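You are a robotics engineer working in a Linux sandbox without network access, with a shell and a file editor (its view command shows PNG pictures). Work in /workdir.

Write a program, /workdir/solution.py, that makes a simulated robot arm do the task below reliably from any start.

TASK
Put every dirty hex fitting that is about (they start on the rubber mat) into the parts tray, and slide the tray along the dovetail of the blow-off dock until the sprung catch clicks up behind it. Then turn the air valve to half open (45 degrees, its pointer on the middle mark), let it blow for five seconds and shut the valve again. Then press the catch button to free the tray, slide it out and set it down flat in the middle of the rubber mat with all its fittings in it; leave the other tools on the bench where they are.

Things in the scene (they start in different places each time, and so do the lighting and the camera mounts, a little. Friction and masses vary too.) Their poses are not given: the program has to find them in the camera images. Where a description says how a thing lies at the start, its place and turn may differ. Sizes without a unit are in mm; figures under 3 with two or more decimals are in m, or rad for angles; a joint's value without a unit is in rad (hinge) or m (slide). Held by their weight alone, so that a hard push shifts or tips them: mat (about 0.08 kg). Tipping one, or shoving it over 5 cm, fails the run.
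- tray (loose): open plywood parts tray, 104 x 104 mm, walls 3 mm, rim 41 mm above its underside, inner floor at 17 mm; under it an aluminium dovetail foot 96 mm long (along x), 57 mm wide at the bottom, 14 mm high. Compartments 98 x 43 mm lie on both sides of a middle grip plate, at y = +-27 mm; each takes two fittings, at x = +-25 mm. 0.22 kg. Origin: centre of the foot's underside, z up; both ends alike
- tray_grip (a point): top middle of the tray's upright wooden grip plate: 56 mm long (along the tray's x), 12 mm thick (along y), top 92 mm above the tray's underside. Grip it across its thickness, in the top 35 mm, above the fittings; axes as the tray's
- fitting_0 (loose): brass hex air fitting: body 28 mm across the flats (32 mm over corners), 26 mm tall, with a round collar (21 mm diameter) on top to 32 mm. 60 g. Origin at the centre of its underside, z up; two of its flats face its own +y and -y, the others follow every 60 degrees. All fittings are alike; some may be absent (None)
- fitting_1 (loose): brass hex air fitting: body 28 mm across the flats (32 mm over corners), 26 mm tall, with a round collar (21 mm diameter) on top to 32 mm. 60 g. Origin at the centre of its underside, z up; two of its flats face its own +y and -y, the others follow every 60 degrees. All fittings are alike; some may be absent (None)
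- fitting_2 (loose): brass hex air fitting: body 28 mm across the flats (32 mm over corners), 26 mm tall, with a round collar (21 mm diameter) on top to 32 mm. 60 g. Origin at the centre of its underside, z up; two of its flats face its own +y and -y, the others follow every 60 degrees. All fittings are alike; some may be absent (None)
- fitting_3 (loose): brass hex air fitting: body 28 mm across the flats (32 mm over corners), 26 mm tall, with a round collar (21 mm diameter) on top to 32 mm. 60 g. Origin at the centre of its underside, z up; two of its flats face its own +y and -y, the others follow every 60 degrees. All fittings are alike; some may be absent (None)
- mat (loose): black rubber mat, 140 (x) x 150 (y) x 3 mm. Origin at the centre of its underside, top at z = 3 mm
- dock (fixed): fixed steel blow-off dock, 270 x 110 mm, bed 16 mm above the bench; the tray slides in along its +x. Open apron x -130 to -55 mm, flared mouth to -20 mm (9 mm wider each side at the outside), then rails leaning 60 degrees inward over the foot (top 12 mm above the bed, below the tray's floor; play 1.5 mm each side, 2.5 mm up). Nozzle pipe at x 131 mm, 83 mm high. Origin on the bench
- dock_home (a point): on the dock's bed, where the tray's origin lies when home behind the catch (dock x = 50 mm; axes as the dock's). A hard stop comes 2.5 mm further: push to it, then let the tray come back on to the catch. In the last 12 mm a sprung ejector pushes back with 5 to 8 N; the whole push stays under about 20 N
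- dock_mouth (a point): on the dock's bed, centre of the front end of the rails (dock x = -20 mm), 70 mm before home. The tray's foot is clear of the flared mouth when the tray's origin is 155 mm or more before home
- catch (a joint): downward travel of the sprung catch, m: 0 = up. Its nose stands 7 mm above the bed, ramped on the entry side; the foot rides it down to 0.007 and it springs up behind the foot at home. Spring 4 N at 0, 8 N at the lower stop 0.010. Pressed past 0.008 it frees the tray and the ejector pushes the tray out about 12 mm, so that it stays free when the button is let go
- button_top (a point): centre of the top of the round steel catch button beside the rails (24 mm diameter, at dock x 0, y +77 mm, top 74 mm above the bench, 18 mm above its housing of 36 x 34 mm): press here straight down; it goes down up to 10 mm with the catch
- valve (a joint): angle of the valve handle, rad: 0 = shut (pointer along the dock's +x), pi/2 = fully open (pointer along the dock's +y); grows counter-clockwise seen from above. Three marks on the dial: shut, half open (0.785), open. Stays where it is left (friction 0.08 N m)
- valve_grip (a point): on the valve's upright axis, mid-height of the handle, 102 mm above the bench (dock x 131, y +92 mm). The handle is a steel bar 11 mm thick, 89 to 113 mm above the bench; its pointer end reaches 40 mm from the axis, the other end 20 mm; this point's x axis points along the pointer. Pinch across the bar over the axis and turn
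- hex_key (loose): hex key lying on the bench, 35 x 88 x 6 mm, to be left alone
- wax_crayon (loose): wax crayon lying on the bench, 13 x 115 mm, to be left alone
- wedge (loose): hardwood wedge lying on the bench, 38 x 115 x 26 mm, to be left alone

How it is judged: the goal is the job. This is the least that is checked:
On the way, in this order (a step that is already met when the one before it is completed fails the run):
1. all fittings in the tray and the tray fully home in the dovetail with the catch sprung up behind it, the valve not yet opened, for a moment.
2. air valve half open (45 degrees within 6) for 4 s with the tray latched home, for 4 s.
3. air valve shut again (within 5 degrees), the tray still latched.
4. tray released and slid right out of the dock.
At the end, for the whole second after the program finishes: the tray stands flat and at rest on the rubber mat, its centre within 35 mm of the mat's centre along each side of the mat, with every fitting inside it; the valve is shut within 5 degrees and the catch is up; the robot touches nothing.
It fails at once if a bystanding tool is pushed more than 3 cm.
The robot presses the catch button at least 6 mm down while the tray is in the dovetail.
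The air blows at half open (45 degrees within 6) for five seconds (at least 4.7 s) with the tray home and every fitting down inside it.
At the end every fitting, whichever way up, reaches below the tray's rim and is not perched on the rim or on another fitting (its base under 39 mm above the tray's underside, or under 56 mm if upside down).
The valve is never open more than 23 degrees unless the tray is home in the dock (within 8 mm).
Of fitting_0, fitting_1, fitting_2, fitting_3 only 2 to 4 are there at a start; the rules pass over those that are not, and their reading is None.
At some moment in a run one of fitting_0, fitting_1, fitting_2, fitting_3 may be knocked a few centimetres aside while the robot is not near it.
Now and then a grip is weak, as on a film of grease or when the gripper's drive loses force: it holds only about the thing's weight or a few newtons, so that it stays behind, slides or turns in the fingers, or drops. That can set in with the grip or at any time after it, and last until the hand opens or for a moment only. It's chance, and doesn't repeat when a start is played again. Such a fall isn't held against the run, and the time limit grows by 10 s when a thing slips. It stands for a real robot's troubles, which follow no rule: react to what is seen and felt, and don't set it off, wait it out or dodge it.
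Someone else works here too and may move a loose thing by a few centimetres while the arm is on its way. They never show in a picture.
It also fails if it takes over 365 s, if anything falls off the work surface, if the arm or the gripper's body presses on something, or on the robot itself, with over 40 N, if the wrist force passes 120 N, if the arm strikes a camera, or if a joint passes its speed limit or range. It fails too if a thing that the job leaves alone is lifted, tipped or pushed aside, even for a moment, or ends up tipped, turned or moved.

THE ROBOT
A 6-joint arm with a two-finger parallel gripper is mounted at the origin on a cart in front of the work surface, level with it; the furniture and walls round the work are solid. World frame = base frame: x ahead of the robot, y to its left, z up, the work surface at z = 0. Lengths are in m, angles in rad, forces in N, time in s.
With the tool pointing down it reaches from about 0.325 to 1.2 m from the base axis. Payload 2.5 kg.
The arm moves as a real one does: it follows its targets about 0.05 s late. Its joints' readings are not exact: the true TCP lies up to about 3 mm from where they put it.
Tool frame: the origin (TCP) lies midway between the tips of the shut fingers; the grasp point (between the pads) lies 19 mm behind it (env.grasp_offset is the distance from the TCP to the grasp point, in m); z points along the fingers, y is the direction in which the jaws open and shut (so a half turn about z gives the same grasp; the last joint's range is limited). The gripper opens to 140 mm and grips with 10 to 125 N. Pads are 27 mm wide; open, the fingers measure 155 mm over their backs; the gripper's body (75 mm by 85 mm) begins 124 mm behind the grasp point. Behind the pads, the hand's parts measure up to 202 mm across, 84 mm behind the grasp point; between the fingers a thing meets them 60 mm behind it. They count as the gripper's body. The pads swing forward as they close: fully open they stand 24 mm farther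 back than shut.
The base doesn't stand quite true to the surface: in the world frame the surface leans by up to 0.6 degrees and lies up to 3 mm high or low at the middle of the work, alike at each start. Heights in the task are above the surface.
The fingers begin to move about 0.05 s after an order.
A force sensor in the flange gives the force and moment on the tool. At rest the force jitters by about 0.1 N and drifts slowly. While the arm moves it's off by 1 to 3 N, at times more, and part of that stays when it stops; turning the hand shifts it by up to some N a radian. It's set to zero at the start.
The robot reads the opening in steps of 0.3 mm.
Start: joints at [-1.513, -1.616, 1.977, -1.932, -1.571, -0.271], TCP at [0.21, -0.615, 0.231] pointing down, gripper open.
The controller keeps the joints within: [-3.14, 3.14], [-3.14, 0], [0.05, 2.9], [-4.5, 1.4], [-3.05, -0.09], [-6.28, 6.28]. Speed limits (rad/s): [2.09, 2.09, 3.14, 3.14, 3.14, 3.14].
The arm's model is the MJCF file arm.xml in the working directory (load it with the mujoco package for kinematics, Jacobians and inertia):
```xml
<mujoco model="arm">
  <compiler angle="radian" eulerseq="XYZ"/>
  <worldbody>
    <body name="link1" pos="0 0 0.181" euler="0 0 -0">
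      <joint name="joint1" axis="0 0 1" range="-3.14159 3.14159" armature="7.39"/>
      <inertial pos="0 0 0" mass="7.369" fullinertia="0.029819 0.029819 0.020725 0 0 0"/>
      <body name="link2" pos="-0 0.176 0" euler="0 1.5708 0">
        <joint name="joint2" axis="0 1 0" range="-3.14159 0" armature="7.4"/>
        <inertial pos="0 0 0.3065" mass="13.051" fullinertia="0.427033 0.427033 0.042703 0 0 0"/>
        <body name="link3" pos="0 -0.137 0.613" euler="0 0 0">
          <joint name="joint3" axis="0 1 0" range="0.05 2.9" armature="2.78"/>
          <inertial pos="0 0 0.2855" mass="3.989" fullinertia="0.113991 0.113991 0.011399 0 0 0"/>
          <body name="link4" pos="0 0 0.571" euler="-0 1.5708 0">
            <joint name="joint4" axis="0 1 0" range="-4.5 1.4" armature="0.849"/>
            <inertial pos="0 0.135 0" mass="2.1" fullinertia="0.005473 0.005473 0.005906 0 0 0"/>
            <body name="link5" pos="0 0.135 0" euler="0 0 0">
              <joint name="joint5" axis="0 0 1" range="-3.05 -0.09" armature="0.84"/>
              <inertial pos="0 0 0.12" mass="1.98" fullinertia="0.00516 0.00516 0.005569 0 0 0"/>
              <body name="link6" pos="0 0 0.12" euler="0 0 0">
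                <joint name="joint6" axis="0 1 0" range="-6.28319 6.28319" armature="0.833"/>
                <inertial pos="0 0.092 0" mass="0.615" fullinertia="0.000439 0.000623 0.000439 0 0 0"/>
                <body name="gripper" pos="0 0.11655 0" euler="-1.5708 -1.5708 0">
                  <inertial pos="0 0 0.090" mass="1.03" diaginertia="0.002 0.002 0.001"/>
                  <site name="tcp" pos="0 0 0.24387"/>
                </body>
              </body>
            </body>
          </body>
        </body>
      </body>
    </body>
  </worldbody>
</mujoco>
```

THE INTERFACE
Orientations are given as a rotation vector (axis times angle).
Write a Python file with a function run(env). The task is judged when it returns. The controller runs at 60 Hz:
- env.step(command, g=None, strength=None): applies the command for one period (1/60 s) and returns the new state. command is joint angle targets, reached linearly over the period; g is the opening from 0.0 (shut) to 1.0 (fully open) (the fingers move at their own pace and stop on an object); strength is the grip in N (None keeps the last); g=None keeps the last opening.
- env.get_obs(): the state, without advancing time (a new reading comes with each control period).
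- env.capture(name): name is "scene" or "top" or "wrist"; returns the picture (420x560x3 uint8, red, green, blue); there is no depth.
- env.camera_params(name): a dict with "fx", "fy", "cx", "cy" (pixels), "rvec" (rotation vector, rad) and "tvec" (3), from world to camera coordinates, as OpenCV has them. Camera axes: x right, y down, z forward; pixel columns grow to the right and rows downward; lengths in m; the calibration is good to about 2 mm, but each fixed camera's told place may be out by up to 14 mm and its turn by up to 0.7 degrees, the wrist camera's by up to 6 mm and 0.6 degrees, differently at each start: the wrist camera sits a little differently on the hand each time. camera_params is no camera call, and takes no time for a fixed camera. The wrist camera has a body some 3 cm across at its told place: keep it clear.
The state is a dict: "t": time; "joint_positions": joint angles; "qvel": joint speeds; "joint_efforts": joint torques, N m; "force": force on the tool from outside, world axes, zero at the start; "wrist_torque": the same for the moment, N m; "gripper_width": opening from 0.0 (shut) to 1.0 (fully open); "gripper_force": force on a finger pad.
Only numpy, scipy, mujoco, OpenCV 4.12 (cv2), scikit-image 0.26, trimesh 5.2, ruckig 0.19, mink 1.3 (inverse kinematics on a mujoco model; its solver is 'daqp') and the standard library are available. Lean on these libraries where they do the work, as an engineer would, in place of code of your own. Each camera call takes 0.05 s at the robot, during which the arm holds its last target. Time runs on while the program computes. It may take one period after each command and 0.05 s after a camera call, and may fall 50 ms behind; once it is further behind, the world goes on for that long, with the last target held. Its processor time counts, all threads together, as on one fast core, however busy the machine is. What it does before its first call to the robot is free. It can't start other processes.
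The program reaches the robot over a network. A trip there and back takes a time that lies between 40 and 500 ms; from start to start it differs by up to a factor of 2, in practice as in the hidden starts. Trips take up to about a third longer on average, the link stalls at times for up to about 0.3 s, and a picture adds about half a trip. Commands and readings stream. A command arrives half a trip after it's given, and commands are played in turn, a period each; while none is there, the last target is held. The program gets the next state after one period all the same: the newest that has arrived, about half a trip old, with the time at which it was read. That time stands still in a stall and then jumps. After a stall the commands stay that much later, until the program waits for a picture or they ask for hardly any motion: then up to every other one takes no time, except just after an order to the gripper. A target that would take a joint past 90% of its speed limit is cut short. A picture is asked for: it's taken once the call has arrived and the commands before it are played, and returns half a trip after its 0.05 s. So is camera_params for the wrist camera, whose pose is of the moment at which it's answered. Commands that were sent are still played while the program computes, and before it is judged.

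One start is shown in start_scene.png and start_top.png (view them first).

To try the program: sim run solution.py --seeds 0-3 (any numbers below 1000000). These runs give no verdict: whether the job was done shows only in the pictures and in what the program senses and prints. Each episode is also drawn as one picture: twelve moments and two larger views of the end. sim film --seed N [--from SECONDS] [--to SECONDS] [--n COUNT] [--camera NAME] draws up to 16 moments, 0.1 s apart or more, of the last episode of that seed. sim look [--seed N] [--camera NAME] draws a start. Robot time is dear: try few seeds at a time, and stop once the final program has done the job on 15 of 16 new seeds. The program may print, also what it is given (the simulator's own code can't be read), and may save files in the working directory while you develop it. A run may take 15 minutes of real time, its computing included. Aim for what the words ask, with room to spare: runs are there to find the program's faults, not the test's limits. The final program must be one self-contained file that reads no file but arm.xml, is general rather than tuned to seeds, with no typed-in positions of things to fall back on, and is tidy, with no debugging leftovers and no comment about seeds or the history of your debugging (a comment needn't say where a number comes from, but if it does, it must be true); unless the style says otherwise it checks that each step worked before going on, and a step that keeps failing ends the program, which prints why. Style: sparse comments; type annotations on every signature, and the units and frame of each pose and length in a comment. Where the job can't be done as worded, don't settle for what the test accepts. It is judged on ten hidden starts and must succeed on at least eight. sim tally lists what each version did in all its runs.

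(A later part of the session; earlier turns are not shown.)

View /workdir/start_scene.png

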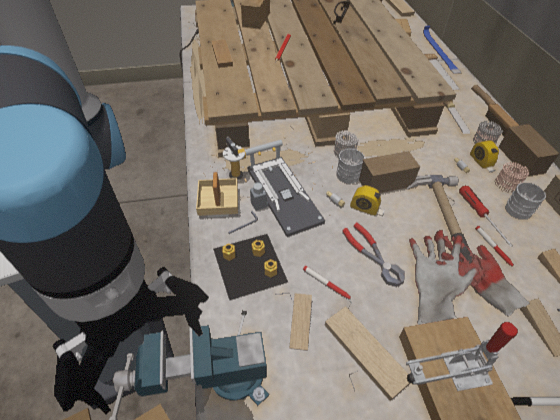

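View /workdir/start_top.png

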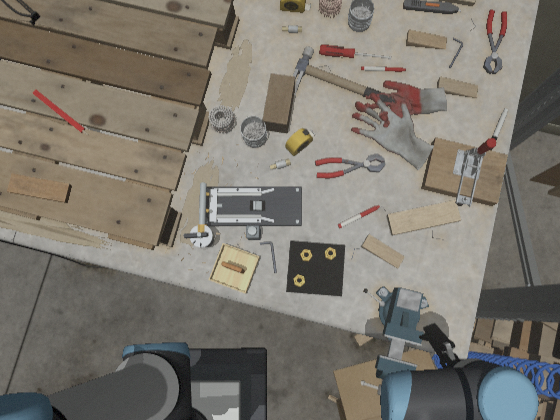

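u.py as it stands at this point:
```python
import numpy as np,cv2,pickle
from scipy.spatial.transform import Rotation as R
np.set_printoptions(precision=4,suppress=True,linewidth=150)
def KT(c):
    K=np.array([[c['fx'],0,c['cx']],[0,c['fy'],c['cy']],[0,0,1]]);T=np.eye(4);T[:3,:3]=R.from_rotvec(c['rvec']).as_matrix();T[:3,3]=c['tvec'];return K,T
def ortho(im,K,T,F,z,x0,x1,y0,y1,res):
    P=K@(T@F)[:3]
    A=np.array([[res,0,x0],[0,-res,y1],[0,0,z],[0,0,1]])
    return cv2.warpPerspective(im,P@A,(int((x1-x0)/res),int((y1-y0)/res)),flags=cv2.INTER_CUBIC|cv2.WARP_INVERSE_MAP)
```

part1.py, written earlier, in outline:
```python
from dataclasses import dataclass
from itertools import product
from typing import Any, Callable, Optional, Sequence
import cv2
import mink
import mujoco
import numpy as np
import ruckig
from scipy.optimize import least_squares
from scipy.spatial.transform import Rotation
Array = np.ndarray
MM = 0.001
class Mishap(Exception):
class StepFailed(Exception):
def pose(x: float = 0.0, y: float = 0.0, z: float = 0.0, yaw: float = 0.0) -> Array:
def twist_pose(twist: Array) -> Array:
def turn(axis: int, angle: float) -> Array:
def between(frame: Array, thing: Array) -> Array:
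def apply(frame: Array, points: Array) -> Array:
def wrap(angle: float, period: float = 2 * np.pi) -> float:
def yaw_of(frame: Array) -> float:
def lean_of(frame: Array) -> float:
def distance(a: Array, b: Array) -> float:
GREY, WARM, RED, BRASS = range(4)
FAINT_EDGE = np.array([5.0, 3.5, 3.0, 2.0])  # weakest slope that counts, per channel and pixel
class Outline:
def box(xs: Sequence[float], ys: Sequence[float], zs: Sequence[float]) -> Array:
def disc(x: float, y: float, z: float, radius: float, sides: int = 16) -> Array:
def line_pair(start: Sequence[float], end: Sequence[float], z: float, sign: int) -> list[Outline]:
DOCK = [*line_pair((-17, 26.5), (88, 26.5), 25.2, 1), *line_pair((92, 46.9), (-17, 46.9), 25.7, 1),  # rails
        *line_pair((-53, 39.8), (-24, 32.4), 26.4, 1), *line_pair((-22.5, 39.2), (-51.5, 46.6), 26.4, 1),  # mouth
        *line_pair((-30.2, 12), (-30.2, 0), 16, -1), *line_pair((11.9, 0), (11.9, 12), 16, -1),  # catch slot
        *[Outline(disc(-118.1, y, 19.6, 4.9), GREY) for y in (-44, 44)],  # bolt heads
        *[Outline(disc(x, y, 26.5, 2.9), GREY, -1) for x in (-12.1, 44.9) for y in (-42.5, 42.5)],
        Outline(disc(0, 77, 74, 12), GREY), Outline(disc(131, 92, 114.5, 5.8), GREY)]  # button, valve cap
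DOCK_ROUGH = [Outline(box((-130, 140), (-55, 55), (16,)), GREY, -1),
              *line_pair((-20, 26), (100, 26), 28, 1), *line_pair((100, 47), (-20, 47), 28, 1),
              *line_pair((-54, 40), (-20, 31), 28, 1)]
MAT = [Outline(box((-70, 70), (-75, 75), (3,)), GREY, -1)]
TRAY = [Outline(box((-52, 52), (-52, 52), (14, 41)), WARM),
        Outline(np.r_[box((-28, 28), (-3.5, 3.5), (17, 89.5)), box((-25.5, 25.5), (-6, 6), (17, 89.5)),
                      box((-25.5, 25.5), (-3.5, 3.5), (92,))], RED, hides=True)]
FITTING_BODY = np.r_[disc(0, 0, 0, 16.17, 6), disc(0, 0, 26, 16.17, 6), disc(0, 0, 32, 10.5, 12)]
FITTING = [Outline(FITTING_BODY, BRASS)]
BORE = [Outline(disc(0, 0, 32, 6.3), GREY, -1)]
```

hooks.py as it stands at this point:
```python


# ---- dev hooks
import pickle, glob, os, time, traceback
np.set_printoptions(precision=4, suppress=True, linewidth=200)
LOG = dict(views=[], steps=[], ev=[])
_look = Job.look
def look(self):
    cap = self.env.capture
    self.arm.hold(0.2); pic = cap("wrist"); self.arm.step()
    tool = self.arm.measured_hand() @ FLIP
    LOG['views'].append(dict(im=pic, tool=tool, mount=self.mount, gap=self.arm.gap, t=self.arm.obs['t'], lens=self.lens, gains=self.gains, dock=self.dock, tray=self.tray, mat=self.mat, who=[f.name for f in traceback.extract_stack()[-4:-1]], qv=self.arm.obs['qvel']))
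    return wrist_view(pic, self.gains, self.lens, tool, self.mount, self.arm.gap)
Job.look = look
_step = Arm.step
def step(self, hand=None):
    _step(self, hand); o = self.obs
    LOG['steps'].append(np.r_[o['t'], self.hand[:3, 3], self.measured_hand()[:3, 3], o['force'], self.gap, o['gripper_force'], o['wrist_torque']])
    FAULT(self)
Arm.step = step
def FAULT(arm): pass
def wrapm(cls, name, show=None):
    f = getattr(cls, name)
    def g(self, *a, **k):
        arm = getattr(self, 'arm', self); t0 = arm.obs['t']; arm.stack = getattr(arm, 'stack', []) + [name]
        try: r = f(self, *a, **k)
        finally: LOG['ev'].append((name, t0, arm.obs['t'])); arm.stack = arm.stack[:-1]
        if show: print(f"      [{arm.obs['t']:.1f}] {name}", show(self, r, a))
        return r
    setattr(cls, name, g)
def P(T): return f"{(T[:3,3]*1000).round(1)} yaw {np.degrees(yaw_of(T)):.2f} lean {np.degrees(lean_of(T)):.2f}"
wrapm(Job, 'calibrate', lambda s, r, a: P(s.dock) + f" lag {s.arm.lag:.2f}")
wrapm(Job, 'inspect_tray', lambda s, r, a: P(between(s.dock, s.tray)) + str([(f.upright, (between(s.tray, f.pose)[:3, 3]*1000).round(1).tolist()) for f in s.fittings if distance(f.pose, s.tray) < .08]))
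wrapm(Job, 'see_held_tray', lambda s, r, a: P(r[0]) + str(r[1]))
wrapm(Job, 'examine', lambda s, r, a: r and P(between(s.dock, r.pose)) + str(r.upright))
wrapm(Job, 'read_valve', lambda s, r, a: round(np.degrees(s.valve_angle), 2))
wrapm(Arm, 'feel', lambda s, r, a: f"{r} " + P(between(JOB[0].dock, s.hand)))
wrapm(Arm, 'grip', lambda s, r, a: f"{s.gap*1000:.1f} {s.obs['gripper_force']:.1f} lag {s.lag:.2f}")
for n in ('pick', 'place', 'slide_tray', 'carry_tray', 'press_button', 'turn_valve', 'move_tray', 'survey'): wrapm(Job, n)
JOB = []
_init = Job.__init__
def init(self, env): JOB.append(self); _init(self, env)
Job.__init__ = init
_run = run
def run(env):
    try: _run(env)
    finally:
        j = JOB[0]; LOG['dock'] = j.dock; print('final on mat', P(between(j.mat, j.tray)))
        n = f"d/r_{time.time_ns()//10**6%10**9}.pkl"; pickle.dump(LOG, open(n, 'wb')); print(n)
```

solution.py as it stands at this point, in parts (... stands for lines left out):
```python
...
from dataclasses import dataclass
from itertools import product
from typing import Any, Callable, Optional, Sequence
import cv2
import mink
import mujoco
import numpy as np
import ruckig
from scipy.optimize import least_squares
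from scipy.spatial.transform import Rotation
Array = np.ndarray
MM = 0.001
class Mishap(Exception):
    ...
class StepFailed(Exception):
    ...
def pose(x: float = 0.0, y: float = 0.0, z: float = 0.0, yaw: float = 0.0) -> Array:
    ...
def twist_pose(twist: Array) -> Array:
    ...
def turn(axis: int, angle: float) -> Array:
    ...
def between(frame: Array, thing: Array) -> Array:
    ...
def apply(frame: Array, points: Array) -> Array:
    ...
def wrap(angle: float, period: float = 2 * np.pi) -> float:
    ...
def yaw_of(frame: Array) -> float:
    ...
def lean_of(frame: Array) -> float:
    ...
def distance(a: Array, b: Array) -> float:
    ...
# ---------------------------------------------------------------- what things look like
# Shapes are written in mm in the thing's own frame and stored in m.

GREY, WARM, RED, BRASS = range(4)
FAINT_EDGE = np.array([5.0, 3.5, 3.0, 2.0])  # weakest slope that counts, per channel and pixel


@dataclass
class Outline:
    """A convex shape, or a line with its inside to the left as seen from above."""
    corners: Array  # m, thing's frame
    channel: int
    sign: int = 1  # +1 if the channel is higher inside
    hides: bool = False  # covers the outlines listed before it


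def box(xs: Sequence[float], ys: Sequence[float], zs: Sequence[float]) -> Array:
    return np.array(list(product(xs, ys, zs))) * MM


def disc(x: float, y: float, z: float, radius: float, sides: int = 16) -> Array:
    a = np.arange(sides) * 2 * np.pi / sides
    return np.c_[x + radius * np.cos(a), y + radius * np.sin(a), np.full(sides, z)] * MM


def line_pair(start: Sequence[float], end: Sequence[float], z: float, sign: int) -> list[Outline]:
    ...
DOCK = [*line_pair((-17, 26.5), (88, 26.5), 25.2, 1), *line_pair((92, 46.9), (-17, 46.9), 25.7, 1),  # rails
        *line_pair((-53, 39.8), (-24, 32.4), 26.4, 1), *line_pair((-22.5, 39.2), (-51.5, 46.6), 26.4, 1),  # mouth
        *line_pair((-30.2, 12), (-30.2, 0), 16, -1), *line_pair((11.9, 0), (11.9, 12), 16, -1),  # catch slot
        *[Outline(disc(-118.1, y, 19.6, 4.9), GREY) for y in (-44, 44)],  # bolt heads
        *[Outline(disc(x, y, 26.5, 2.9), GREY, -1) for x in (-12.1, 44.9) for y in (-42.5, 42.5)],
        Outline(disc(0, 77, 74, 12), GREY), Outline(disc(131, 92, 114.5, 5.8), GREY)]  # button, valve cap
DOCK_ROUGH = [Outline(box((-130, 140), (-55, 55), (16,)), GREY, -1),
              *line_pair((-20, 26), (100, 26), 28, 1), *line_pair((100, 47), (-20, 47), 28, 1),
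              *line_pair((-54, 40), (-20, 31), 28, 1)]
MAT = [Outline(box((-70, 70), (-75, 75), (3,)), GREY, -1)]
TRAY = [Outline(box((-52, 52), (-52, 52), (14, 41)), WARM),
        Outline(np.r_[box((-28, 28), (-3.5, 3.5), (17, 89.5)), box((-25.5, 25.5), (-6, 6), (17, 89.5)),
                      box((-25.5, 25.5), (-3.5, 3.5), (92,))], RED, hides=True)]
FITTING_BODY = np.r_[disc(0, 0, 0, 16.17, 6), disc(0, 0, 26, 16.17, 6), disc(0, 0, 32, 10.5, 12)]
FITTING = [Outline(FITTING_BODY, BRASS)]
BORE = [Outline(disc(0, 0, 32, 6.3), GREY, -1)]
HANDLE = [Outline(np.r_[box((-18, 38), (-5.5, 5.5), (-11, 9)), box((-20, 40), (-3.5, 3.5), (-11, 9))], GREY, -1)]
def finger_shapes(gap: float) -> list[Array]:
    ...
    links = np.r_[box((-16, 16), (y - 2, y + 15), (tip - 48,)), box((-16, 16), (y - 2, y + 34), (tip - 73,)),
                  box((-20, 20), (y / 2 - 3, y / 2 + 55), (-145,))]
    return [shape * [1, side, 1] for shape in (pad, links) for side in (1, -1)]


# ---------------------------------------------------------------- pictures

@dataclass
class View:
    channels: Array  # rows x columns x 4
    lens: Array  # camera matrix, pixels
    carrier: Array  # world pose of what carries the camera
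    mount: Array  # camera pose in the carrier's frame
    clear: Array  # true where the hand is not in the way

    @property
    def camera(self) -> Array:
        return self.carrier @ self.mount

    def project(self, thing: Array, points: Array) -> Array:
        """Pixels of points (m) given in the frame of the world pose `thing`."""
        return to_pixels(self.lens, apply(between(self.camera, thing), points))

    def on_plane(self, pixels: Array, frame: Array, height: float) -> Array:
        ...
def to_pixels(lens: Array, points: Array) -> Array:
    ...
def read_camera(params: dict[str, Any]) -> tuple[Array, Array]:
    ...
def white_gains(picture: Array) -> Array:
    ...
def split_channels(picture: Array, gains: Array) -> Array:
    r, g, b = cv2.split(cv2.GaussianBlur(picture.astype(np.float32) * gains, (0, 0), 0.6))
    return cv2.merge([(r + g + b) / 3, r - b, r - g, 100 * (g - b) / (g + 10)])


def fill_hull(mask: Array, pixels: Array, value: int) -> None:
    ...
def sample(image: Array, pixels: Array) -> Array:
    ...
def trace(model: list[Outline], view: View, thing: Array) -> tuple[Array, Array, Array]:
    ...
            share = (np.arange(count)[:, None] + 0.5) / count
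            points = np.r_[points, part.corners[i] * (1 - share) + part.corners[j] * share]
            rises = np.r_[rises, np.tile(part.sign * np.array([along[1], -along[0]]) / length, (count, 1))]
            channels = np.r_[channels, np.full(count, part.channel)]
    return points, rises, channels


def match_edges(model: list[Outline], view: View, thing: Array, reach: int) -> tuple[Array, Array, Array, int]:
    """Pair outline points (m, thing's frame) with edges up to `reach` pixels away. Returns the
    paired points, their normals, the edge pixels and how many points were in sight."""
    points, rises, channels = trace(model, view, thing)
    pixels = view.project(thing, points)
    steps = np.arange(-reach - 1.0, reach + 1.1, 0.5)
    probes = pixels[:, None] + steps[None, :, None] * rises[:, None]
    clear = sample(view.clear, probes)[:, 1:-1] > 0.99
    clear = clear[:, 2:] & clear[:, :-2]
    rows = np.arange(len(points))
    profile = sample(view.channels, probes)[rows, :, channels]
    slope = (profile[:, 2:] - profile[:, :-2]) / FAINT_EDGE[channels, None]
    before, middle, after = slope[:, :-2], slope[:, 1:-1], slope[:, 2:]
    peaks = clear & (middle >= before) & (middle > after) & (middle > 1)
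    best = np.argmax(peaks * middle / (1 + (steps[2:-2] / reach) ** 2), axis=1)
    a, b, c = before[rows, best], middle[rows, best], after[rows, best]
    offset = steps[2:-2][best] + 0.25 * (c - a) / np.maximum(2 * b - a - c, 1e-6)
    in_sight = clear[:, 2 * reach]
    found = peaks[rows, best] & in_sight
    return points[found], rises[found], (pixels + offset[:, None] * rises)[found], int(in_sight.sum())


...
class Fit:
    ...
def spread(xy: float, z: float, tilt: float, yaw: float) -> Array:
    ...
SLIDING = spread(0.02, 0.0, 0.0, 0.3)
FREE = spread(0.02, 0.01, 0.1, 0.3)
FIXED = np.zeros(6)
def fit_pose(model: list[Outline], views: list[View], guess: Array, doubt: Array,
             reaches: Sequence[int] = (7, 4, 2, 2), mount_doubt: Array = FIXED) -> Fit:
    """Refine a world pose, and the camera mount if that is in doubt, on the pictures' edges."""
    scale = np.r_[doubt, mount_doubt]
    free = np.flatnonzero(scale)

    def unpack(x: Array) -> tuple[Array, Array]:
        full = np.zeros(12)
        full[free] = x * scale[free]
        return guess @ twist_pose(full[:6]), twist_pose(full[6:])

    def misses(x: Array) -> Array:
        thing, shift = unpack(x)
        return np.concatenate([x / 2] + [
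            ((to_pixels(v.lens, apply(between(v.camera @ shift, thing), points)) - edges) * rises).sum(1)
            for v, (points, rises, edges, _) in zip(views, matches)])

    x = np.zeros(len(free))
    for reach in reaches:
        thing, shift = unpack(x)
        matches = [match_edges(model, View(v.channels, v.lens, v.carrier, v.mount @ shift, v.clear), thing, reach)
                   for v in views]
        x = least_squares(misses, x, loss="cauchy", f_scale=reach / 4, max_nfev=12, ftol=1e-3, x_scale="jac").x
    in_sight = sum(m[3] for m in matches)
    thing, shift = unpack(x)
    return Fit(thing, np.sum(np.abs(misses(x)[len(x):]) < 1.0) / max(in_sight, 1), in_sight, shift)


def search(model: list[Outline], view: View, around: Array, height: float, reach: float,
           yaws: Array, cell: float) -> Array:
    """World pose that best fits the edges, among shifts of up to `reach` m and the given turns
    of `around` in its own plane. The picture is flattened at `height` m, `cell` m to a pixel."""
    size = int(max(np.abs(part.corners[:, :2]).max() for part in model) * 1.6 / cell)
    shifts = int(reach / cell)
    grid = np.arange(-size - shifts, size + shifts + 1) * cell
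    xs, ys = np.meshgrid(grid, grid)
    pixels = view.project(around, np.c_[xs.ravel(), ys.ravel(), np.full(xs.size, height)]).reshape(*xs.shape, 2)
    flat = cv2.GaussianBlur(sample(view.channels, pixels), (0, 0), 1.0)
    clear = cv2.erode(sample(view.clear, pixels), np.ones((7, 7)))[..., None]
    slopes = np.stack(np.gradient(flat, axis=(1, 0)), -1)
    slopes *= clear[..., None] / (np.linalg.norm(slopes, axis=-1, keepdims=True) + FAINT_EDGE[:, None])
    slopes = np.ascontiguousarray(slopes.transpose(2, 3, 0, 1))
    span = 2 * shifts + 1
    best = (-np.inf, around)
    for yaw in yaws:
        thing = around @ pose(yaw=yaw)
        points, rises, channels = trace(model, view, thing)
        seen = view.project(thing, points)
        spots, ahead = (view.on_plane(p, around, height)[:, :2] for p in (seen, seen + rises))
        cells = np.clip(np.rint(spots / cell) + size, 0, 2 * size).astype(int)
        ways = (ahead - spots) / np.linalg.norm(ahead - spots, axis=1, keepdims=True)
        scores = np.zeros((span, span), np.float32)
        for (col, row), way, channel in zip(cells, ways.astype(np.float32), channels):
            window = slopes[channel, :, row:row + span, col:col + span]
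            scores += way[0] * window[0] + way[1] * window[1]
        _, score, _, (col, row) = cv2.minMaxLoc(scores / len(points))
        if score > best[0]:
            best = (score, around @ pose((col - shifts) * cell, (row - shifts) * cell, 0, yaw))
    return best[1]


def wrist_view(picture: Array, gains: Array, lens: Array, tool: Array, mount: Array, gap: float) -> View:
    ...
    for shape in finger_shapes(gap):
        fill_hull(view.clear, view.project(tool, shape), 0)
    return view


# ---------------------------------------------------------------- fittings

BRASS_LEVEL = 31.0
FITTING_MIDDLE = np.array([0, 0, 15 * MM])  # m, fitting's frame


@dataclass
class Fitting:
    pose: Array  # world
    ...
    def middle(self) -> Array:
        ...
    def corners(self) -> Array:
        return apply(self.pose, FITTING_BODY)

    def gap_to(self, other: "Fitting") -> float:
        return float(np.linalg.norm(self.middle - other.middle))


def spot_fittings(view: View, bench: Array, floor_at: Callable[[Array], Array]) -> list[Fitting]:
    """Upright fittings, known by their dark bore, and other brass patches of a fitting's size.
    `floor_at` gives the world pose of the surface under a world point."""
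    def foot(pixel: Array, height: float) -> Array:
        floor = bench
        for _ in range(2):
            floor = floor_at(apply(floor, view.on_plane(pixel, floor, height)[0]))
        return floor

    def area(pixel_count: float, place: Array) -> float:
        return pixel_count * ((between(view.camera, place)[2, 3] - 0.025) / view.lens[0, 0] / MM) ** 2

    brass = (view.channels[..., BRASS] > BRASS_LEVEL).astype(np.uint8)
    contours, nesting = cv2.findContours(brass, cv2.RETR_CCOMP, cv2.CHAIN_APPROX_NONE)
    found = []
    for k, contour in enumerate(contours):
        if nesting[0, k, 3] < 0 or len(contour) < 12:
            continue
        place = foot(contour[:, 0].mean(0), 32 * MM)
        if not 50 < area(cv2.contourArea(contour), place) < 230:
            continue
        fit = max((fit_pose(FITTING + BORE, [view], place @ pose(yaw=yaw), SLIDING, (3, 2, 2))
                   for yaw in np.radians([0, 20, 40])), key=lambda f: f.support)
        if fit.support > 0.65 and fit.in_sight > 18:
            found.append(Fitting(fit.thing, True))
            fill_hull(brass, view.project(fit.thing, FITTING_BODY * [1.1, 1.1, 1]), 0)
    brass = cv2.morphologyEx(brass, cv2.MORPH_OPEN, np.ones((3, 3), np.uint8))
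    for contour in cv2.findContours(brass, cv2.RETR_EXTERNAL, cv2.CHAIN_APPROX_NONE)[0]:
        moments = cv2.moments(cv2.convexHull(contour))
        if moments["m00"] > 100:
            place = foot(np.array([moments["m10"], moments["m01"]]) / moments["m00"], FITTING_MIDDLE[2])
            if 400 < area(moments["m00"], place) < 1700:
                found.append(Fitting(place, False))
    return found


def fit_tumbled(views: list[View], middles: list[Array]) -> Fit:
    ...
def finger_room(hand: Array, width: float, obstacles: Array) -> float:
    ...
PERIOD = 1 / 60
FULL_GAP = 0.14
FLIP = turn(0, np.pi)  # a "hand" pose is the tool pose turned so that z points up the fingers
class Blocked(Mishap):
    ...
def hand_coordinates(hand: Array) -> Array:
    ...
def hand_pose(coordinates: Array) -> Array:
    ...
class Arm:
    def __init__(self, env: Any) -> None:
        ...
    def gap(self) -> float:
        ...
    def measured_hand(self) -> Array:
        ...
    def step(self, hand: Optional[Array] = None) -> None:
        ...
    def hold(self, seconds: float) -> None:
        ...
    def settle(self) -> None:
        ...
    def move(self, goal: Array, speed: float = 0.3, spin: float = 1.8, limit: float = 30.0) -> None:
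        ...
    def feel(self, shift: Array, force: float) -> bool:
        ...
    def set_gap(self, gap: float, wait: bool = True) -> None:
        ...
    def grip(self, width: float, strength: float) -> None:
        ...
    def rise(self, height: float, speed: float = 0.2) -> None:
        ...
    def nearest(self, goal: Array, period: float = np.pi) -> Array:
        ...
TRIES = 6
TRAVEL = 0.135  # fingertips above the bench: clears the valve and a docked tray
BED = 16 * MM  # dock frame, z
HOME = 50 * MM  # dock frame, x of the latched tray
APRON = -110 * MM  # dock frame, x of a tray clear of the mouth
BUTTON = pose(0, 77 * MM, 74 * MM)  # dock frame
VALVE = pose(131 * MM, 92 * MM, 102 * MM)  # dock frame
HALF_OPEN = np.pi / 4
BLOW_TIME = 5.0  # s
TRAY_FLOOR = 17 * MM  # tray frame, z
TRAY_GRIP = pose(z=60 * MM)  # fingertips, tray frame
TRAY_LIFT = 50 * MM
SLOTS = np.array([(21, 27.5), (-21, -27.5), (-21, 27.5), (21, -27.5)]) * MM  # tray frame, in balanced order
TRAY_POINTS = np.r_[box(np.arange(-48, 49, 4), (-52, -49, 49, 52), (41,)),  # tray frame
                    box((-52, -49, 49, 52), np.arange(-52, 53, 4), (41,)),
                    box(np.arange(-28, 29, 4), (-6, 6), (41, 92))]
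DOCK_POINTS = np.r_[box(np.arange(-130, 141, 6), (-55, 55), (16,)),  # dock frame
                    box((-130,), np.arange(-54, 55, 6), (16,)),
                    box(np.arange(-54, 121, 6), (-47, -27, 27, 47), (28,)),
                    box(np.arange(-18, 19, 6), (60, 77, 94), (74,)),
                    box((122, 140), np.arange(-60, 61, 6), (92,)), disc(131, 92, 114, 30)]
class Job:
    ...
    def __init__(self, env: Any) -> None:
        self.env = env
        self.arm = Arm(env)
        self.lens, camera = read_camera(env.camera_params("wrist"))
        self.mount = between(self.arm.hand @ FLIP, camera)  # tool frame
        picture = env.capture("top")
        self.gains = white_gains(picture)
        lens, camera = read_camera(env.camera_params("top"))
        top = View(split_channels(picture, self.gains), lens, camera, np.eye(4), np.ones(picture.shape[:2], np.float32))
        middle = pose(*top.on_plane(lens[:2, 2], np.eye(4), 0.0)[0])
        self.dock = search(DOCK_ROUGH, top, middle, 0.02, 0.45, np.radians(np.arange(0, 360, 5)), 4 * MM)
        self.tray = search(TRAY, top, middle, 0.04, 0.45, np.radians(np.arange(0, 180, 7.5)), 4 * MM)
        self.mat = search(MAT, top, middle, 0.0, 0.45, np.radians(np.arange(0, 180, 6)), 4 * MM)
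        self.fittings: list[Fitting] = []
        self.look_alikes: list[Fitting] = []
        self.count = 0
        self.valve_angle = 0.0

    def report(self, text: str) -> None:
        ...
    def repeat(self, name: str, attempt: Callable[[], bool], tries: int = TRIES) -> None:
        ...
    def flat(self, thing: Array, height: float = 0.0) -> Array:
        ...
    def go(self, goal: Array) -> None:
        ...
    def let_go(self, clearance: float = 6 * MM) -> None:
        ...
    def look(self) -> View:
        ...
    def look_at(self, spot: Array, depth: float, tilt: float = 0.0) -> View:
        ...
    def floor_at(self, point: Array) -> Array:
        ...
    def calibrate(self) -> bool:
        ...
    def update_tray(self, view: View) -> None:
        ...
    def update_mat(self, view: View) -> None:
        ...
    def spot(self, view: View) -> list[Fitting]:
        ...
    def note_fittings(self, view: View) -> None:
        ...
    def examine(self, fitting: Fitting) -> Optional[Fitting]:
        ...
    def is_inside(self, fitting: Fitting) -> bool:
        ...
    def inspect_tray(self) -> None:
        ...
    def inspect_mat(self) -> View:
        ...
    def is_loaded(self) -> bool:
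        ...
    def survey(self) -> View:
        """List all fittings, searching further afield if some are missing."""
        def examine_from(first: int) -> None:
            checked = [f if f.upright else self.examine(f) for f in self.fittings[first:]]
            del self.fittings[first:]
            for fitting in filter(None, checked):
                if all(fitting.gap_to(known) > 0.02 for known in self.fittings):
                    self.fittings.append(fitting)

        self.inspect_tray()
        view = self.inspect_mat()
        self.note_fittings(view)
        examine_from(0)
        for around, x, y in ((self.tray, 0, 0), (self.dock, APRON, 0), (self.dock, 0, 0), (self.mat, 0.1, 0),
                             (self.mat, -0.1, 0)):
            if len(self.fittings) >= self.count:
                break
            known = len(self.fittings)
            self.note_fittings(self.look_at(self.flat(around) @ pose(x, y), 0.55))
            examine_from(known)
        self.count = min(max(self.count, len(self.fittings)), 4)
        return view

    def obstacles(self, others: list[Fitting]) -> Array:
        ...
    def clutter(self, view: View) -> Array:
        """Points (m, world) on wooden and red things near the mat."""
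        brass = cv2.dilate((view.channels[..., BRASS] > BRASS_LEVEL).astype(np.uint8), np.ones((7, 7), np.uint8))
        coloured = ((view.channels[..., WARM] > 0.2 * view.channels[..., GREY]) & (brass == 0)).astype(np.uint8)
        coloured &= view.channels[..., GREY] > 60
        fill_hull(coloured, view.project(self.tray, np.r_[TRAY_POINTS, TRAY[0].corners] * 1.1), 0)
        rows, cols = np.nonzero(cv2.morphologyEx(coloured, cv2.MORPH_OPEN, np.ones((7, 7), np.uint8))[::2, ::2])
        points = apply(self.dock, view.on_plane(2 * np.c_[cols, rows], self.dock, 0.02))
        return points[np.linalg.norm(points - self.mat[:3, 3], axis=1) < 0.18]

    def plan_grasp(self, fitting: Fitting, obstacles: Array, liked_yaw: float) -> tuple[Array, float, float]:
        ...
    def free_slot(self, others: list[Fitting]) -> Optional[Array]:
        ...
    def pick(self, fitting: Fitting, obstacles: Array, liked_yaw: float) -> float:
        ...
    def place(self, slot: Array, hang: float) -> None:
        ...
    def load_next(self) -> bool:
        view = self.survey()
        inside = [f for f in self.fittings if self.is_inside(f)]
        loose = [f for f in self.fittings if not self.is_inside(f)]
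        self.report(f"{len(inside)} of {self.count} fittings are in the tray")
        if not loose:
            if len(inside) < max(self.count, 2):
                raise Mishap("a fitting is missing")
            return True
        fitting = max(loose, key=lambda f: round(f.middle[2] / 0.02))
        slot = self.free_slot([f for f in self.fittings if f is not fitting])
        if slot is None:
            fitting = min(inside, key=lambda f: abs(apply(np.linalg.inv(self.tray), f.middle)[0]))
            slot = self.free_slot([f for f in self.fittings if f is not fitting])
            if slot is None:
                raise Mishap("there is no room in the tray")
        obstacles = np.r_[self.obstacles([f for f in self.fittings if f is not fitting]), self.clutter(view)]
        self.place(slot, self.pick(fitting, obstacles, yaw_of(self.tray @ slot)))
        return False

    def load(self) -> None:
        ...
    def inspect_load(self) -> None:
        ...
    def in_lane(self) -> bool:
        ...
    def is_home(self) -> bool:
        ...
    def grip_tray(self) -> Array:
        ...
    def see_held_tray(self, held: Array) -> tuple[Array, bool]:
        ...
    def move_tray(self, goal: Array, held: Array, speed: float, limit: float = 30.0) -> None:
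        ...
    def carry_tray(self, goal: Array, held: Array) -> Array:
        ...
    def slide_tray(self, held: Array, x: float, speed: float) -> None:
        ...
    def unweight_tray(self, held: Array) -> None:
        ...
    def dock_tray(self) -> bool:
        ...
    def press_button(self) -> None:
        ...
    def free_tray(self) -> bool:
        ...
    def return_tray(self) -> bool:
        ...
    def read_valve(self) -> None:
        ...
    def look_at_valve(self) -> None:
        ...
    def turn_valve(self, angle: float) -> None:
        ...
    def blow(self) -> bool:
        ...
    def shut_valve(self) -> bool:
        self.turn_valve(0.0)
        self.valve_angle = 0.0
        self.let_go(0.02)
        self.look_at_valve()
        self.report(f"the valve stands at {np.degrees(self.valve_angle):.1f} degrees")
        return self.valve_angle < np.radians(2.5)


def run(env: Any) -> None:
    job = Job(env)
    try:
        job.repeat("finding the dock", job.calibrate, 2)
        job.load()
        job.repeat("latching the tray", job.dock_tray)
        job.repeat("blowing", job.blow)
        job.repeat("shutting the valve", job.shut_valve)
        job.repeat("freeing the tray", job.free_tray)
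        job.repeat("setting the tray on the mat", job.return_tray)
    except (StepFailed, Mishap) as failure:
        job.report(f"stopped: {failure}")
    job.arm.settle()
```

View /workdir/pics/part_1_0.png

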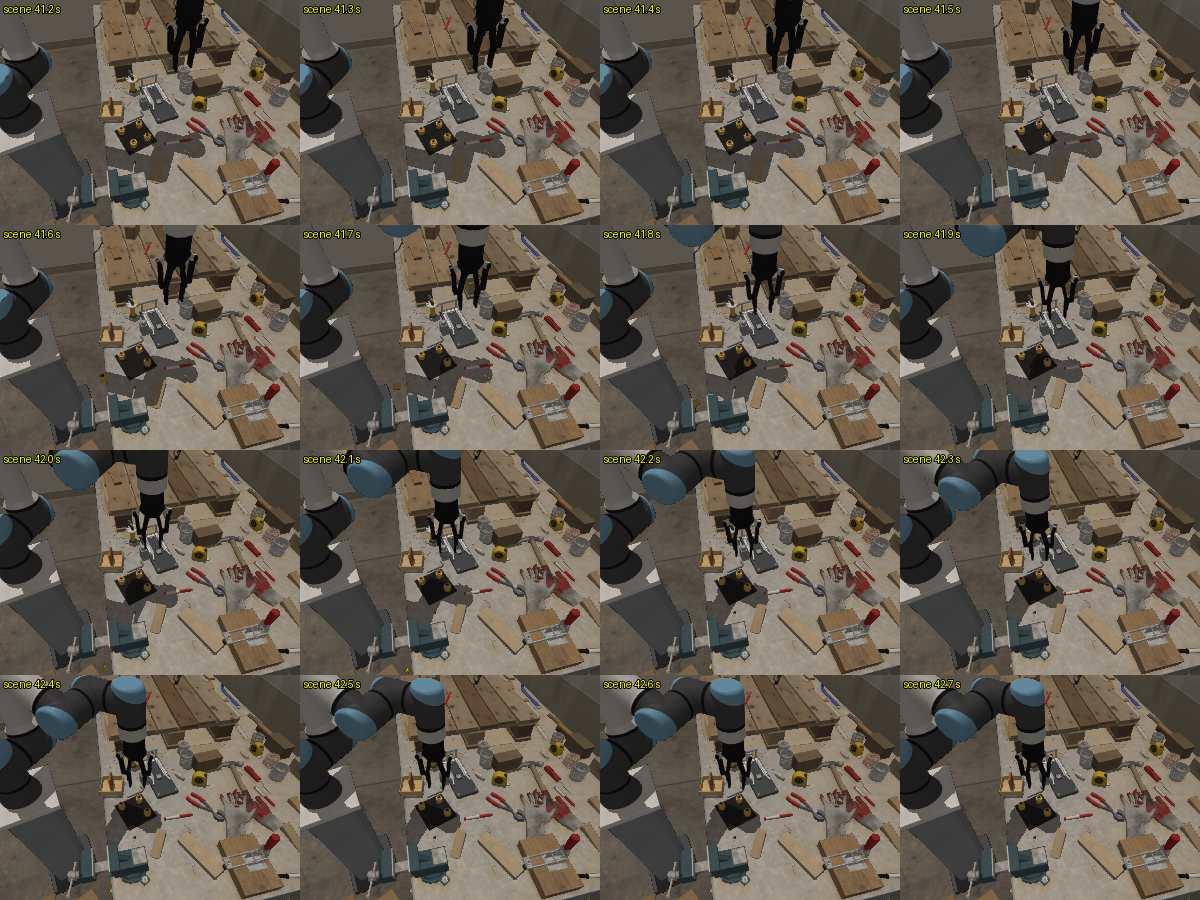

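```bash
cd /workdir; rm d/r_*; cat > t5.py <<'E'
from u import *
from part1 import *
from multiprocessing import Pool
all_=pickle.load(open('d/p2_0.pkl','rb'))
Kt,Ct=read_camera(all_[0]['cam'])
def f(i):
    im=cv2.imread(f'pics/look_{i}.png')[...,::-1]; g=white_gains(im)
    top=View(split_channels(im,g),Kt,Ct,np.eye(4),np.ones((420,560),np.float32))
    A=pose(.46,-.2)
    T=fit_pose(TRAY,[top],search(TRAY,top,A,.04,.25,np.radians(np.arange(0,180,7.5)),.004),SLIDING,(3,2)).thing
    M=search(MAT,top,A,.0,.25,np.radians(np.arange(0,180,6)),.004)
    w=im*g
    def px(T,P):
        m=np.zeros((420,560),np.uint8);fill_hull(m,top.project(T,P),1);return w[m>0]
    a=px(M,box((-65,65),(-65,65),(20,))); a=a[a[:,0]>.75*np.percentile(a[:,0],99)]
    b=np.r_[px(T,box((-40,40),(20,42),(25,))),px(T,box((-40,40),(-20,-42),(25,)))]
    c=px(T,box((-20,20),(-1,1),(85,)))
    ch=lambda p:(np.median(100*(p[:,1]-p[:,2])/(p[:,1]+10)).round(),np.median(100*(p[:,0]-p[:,1])/(p[:,1]+10)).round(),np.median(p[:,1]).round())
    return np.r_[i-8,ch(a),ch(b),ch(c)]
cv2.setNumThreads(1)
print(np.array(Pool(4).map(f,range(8,56))).astype(int))
E
OMP_NUM_THREADS=1 python t5.py
```

```text
[[  0  33  12 162  16   8 166  25  31 107]
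 [  1  33  19 137  16   7 167  25  38 100]
 [  2  34  13 161  16   6 182  28  29 111]
 [  3  34  14 156  17   9 162  27  30 103]
 [  4  36   1 165  17  -4 188  27  30 125]
 [  5  35  -5 169  17   0 173  29  32 105]
 [  6  32   4 145  15  10 151  25  28 110]
 [  7  35   1 160  16   6 162  28  33  97]
 [  8  36   1 160  16  -1 178  27  32 114]
 [  9  35   6 164  16   0 186  30  30 111]
 [ 10  33  11 169  15   8 168  22  29 118]
 [ 11  36  15 141  18   9 114  28  32 102]
 [ 12  33   0 175  18   7 168  27  33 106]
 [ 13  32  10 168  14  11 159  24  29 113]
 [ 14  35  14 154  16   8 162  28  32 101]
 [ 15  31  -3 169  16   3 173  22  27 119]
 [ 16  35   1 172  16   4 179  26  33 124]
 [ 17  31   3 153  15   8 148  22  27  95]
 [ 18  35  15 155  16  12 160  28  31 105]
 [ 19  34   7 155  17   6 163  25  29 108]
 [ 20  32  18 130  17  10 101  21  35  50]
 [ 21  34   9 155  15   1 180  23  28 112]
 [ 22  35  -1 170  15  -4 190  26  35 110]
 [ 23  36  15 123  18   7 156  28  31  96]
 [ 24  35   0 156  18  -1 172  28  30 111]
 [ 25  32  15 137  14  11 102  23  30 109]
 [ 26  34  11 154  15  11 156  27  27 107]
 [ 27  36  14 146  16   9 156  26  34 103]
 [ 28  36  14 148  17   7 182  28  31 115]
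 [ 29  36  14 152  15   9 174  27  30 112]
 [ 30  35  13 136  17   8 169  24  32 105]
 [ 31  34   3 168  14   7 174  26  33 100]
 [ 32  37   5 146  17   5 158  29  34 103]
 [ 33  37  13 149  17   3 179  28  32 118]
 [ 34  30   8 151  14   2 175  23  29 124]
 [ 35  31  12 147  14   7 167  21  27 115]
 [ 36  33   6 153  15   8 158  25  30 106]
 [ 37  34  14 142  15   7 162  29  28 110]
 [ 38  34   8 146  17  -1 170  24  32 110]
 [ 39  34   1 174  16   7 176  27  31 123]
 [ 40  32  10 158  15   9 172  23  33 106]
 [ 41  32  16 155  15  11 172  24  37  90]
 [ 42  33   6 152  17   9 146  22  27  89]
 [ 43  33  -1 168  16   3 173  28  34 110]
 [ 44  36  17 135  18   9 158  27  32  97]
 [ 45  34  17 142  20  10 115  26  33  99]
 [ 46  33   2 158  17   5 166  29  29 112]
 [ 47  35  10 154  17   9 167  27  34 106]]
```

```bash
cd /workdir; cat part1.py part2.py > solution.py; rm part1.py part2.py; cat > ed.py <<'E'
class Ed:
    def __init__(s): s.s=open('solution.py').read()
    def r(s,a,b):
        assert s.s.count(a)==1,(s.s.count(a),a); s.s=s.s.replace(a,b)
    def span(s,a,b,new):
        assert s.s.count(a)==1,a
        i=s.s.index(a); j=s.s.index(b,i); s.s=s.s[:i]+new+s.s[j:]
    def w(s): open('solution.py','w').write(s.s); open('dev.py','w').write(s.s+open('hooks.py').read())
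E
python - <<'E'
h=open('hooks.py').read()
h=h.replace("dict(im=pic,","dict(im=cv2.imencode('.png',pic)[1],").replace("    LOG['views'].append","    if len(LOG['views'])<130: LOG['views'].append")
open('hooks.py','w').write(h)
from ed import Ed
e=Ed()
e.r('''    return cv2.merge([(r + g + b) / 3, r - b, r - g, 100 * (g - b) / (g + 10)])''',
'''    yellow, red = 100 * (g - b) / (g + 10), 100 * (r - g) / (g + 10)
    return cv2.merge([(r + g + b) / 3, r - b, r - g, yellow - 1.5 * np.maximum(red - 20, 0)])''')
e.r("BRASS_LEVEL = 31.0","BRASS_LEVEL = 22.0")
e.span("    brass = (view.channels[..., BRASS] > BRASS_LEVEL).astype(np.uint8)\n    contours","    found = []",
'''    brass = brass_mask(view)
    not_bore = (view.channels[..., WARM] > 25) | (view.channels[..., GREY] > 150)
    contours, nesting = cv2.findContours(not_bore.astype(np.uint8), cv2.RETR_CCOMP, cv2.CHAIN_APPROX_NONE)
''')
e.r('''        if nesting[0, k, 3] < 0 or len(contour) < 12:
            continue
''','''        if nesting[0, k, 3] < 0 or len(contour) < 12 or sample(view.channels, contour)[..., BRASS].mean() < 8:
            continue
''')
e.r('''        if moments["m00"] > 100:''','''        if moments["m00"] > 100 and sample(clear, contour).all():''')
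e.r('''    for contour in cv2.findContours(brass, cv2.RETR_EXT''','''    clear = cv2.erode(view.clear, np.ones((3, 3)), borderValue=0)
    for contour in cv2.findContours(brass, cv2.RETR_EXT''')
e.r('''def spot_fittings(''','''def brass_mask(view: View) -> Array:
    return (view.channels[..., BRASS] > BRASS_LEVEL).astype(np.uint8)


def count_fittings(view: View, mat: Array) -> int:
    """How many fittings stand on the mat (world pose) in a distant view."""
    region = np.zeros(view.clear.shape, np.uint8)
    fill_hull(region, view.project(mat, box((-75, 75), (-75, 75), (20,))), 1)
    areas = cv2.connectedComponentsWithStats(brass_mask(view) & region)[2][1:, cv2.CC_STAT_AREA]
    return int(np.sum(areas * (between(view.camera, mat)[2, 3] / view.lens[0, 0] / MM) ** 2 > 300))


def spot_fittings(''')
e.r("        self.count = 0\n","        self.count = count_fittings(top, self.mat)\n        self.fruitless_searches = 0\n")
e.r("cv2.dilate((view.channels[..., BRASS] > BRASS_LEVEL).astype(np.uint8), np","cv2.dilate(brass_mask(view), np")
e.span("        for around, x, y in ((self.tray","            if len(self.fittings) >= self.count","""        mat = self.dock @ pose(*between(self.dock, self.mat)[:2, 3])
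        for x, y in ((0.12, 0.03), (-0.12, 0.03), (-0.12, -0.17), (0.12, -0.17), (0.0, -0.37)):
""")
e.r("self.flat(around) @ pose(x, y), 0.55))","self.arm.nearest(mat @ pose(x, y, 0, np.pi / 2)), 0.55))")
e.span("            if len(inside) < max(self.count, 2):","        fitting = max(loose","""            if len(inside) < self.count:
                self.fruitless_searches += 1
                if self.fruitless_searches < 2 or not inside:
                    raise Mishap("a fitting is missing")
                self.report(f"WARNING: {self.count - len(inside)} fitting(s) no longer to be seen on the bench; "
                            "going on with the rest")
                self.count = len(inside)
            return True
""")
e.r('''        self.report(f"the valve stands at {np.degrees(self.valve_angle):.1f} degrees")
        return self.valve_angle < np.radians(2.5)
''','''        self.report(f"the valve stands at {np.degrees(self.valve_angle):.1f} degrees")
        return self.valve_angle < np.radians(2.5)

    def clean(self) -> bool:
        self.repeat("blowing", self.blow)
        self.repeat("shutting the valve", self.shut_valve)
        self.inspect_tray()
        if self.is_loaded():
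            return True
        self.repeat("latching the tray", self.dock_tray)
        return False
''')
e.r('''        job.repeat("blowing", job.blow)
        job.repeat("shutting the valve", job.shut_valve)
''','''        job.repeat("cleaning the fittings", job.clean, 2)
''')
e.w()
E
cat > t6.py <<'E'
from u import *
from solution import *
from multiprocessing import Pool
all_=pickle.load(open('d/p2_0.pkl','rb'))
Kt,Ct=read_camera(all_[0]['cam'])
def f(i):
    im=cv2.imread(f'pics/look_{i}.png')[...,::-1]; g=white_gains(im)
    top=View(split_channels(im,g),Kt,Ct,np.eye(4),np.ones((420,560),np.float32))
    M=search(MAT,top,pose(.46,-.2),.0,.25,np.radians(np.arange(0,180,6)),.004)
    c=top.project(M,np.zeros((1,3)))[0].astype(int); cr=cv2.resize(im[c[1]-40:c[1]+40,c[0]-40:c[0]+40,::-1],(160,160)); cv2.putText(cr,str(count_fittings(top,M)),(0,20),0,.8,(0,0,255),2); return cr
cv2.setNumThreads(1)
r=Pool(4).map(f,range(8,56)); cv2.imwrite('m.png',np.vstack([np.hstack(r[i:i+10]+[r[0]*0]*(10-len(r[i:i+10]))) for i in range(0,48,10)]))
o=all_[2:];g=white_gains(all_[0]['im']);K,C=read_camera(o[0]['cam']);X=between(o[0]['T'],C)@twist_pose(np.array([-.0042,-.0023,.0011,.0028,.0094,-.0005]))
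D=pose(.6359,-.223,.0004)@twist_pose(np.array([0,0,0,-.0031,.0052,0]))
for v in o:
    V=wrist_view(v['im'],g,K,v['T'],X,v['o']['gripper_width']*.14)
    print(sorted([(*(f.pose[:2,3]*1000).round(1).tolist(),round(np.degrees(yaw_of(f.pose))%60),f.upright) for f in spot_fittings(V,D,lambda p:D@pose(*apply(np.linalg.inv(D),p)[:2],.003))]))
E
OMP_NUM_THREADS=1 python t6.py
```

View /workdir/m.png

```text
[(398.7, -313.0, 37, True), (418.4, -400.8, 25, True), (484.8, -317.5, 18, True), (485.8, -398.9, 39, True)]
[(398.8, -313.5, 35, True), (418.3, -400.9, 26, True), (484.7, -317.5, 26, True), (486.0, -398.9, 39, True)]
[(556.9, -85.8, 60, False)]
[(558.6, -84.0, 60, False)]
[(483.8, -317.8, 20, True), (565.3, -66.2, 60, False)]
[(398.8, -313.3, 35, True), (417.9, -400.6, 27, True), (484.0, -318.1, 16, True)]
[(484.4, -317.9, 24, True), (589.7, -56.4, 60, False)]
[(398.4, -313.2, 37, True), (417.3, -400.9, 32, True), (483.6, -318.0, 27, True)]
[(398.8, -313.1, 39, True), (483.9, -317.5, 23, True)]
[(577.6, -89.8, 60, False)]
[(417.9, -401.2, 25, True), (483.8, -318.0, 18, True), (485.1, -399.5, 32, True)]
[(399.0, -313.5, 40, True), (418.7, -401.0, 34, True), (484.6, -318.2, 21, True), (485.7, -399.3, 35, True)]
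[(399.1, -313.5, 34, True), (418.7, -401.0, 26, True), (558.9, -82.7, 60, False)]
[(399.0, -313.2, 40, True), (418.6, -401.1, 31, True), (485.0, -317.5, 22, True), (486.3, -399.3, 37, True)]
```

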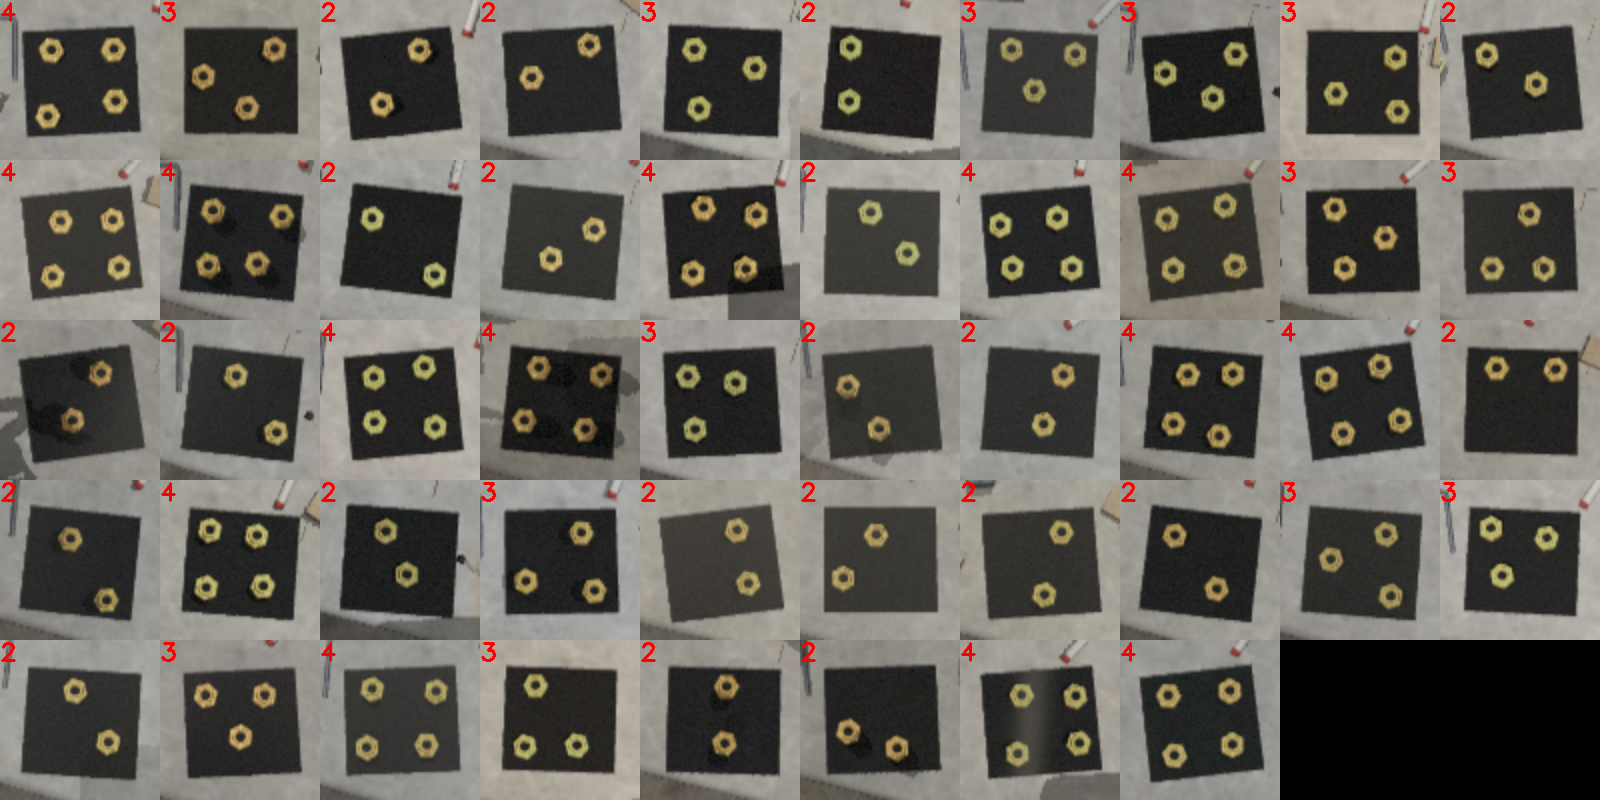

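```bash
cd /workdir; python - <<'E'
from ed import Ed
e=Ed()
e.span("def match_edges","    points, rises, channels = trace(model, view, thing)\n    pixels",'''@dataclass
class Matches:
    points: Array  # m, thing's frame
    rises: Array
    channels: Array
    edges: Array  # pixels
    in_sight: int


def match_edges(model: list[Outline], view: View, thing: Array, reach: int) -> Matches:
    """Pair the outline at the world pose `thing` with edges up to `reach` pixels away."""
''')
e.r("    return points[found], rises[found], (pixels + offset[:, None] * rises)[found], int(in_sight.sum())","    edges = pixels + offset[:, None] * rises\n    return Matches(points[found], rises[found], channels[found], edges[found], int(in_sight.sum()))")
e.r("full[free] = x * scale[free]","full[free] = x[1:] * scale[free]")
e.r('''            ((to_pixels(v.lens, apply(between(v.camera @ shift, thing), points)) - edges) * rises).sum(1)
            for v, (points, rises, edges, _) in zip(views, matches)])

    x = np.zeros(len(free))''','''            ((to_pixels(v.lens, apply(between(v.camera @ shift, thing), m.points)) - m.edges) * m.rises).sum(1)
            - np.tanh(x[0]) * (m.channels == BRASS) for v, m in zip(views, matches)])

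    x = np.zeros(1 + len(free))  # x[0]: brass colour bleeds up to a pixel into a dark background''')
e.r("sum(m[3] for m in matches)","sum(m.in_sight for m in matches)")
e.r("SLIDING, (3, 2, 2))\n                   for yaw","SLIDING, (3, 2, 2, 2))\n                   for yaw")
e.w()
E
sed -i '/^r=Pool/d' t6.py; python t6.py
```

```text
[(398.9, -313.2, 37, True), (418.4, -400.8, 28, True), (484.7, -317.5, 21, True), (486.0, -398.9, 36, True)]
[(398.9, -313.1, 36, True), (418.4, -400.8, 28, True), (484.8, -317.5, 22, True), (486.0, -399.0, 36, True)]
[(556.9, -85.8, 60, False)]
[(558.6, -84.0, 60, False)]
[(483.9, -317.9, 21, True), (565.3, -66.2, 60, False)]
[(398.8, -313.4, 37, True), (417.9, -400.8, 28, True), (484.1, -318.0, 20, True)]
[(484.5, -318.0, 21, True), (589.7, -56.4, 60, False)]
[(398.4, -313.3, 39, True), (417.3, -401.0, 14, True), (483.6, -317.9, 23, True)]
[(398.8, -313.3, 37, True), (483.9, -317.6, 18, True)]
[(577.6, -89.8, 60, False)]
[(417.9, -401.2, 28, True), (483.9, -318.0, 21, True), (485.1, -399.5, 36, True)]
[(399.0, -313.5, 37, True), (418.5, -401.1, 28, True), (484.6, -318.0, 22, True), (485.8, -399.3, 35, True)]
[(399.1, -313.5, 36, True), (418.8, -401.2, 29, True), (558.9, -82.7, 60, False)]
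[(398.9, -313.1, 37, True), (418.7, -401.1, 28, True), (485.0, -317.7, 21, True), (486.3, -399.2, 37, True)]
```

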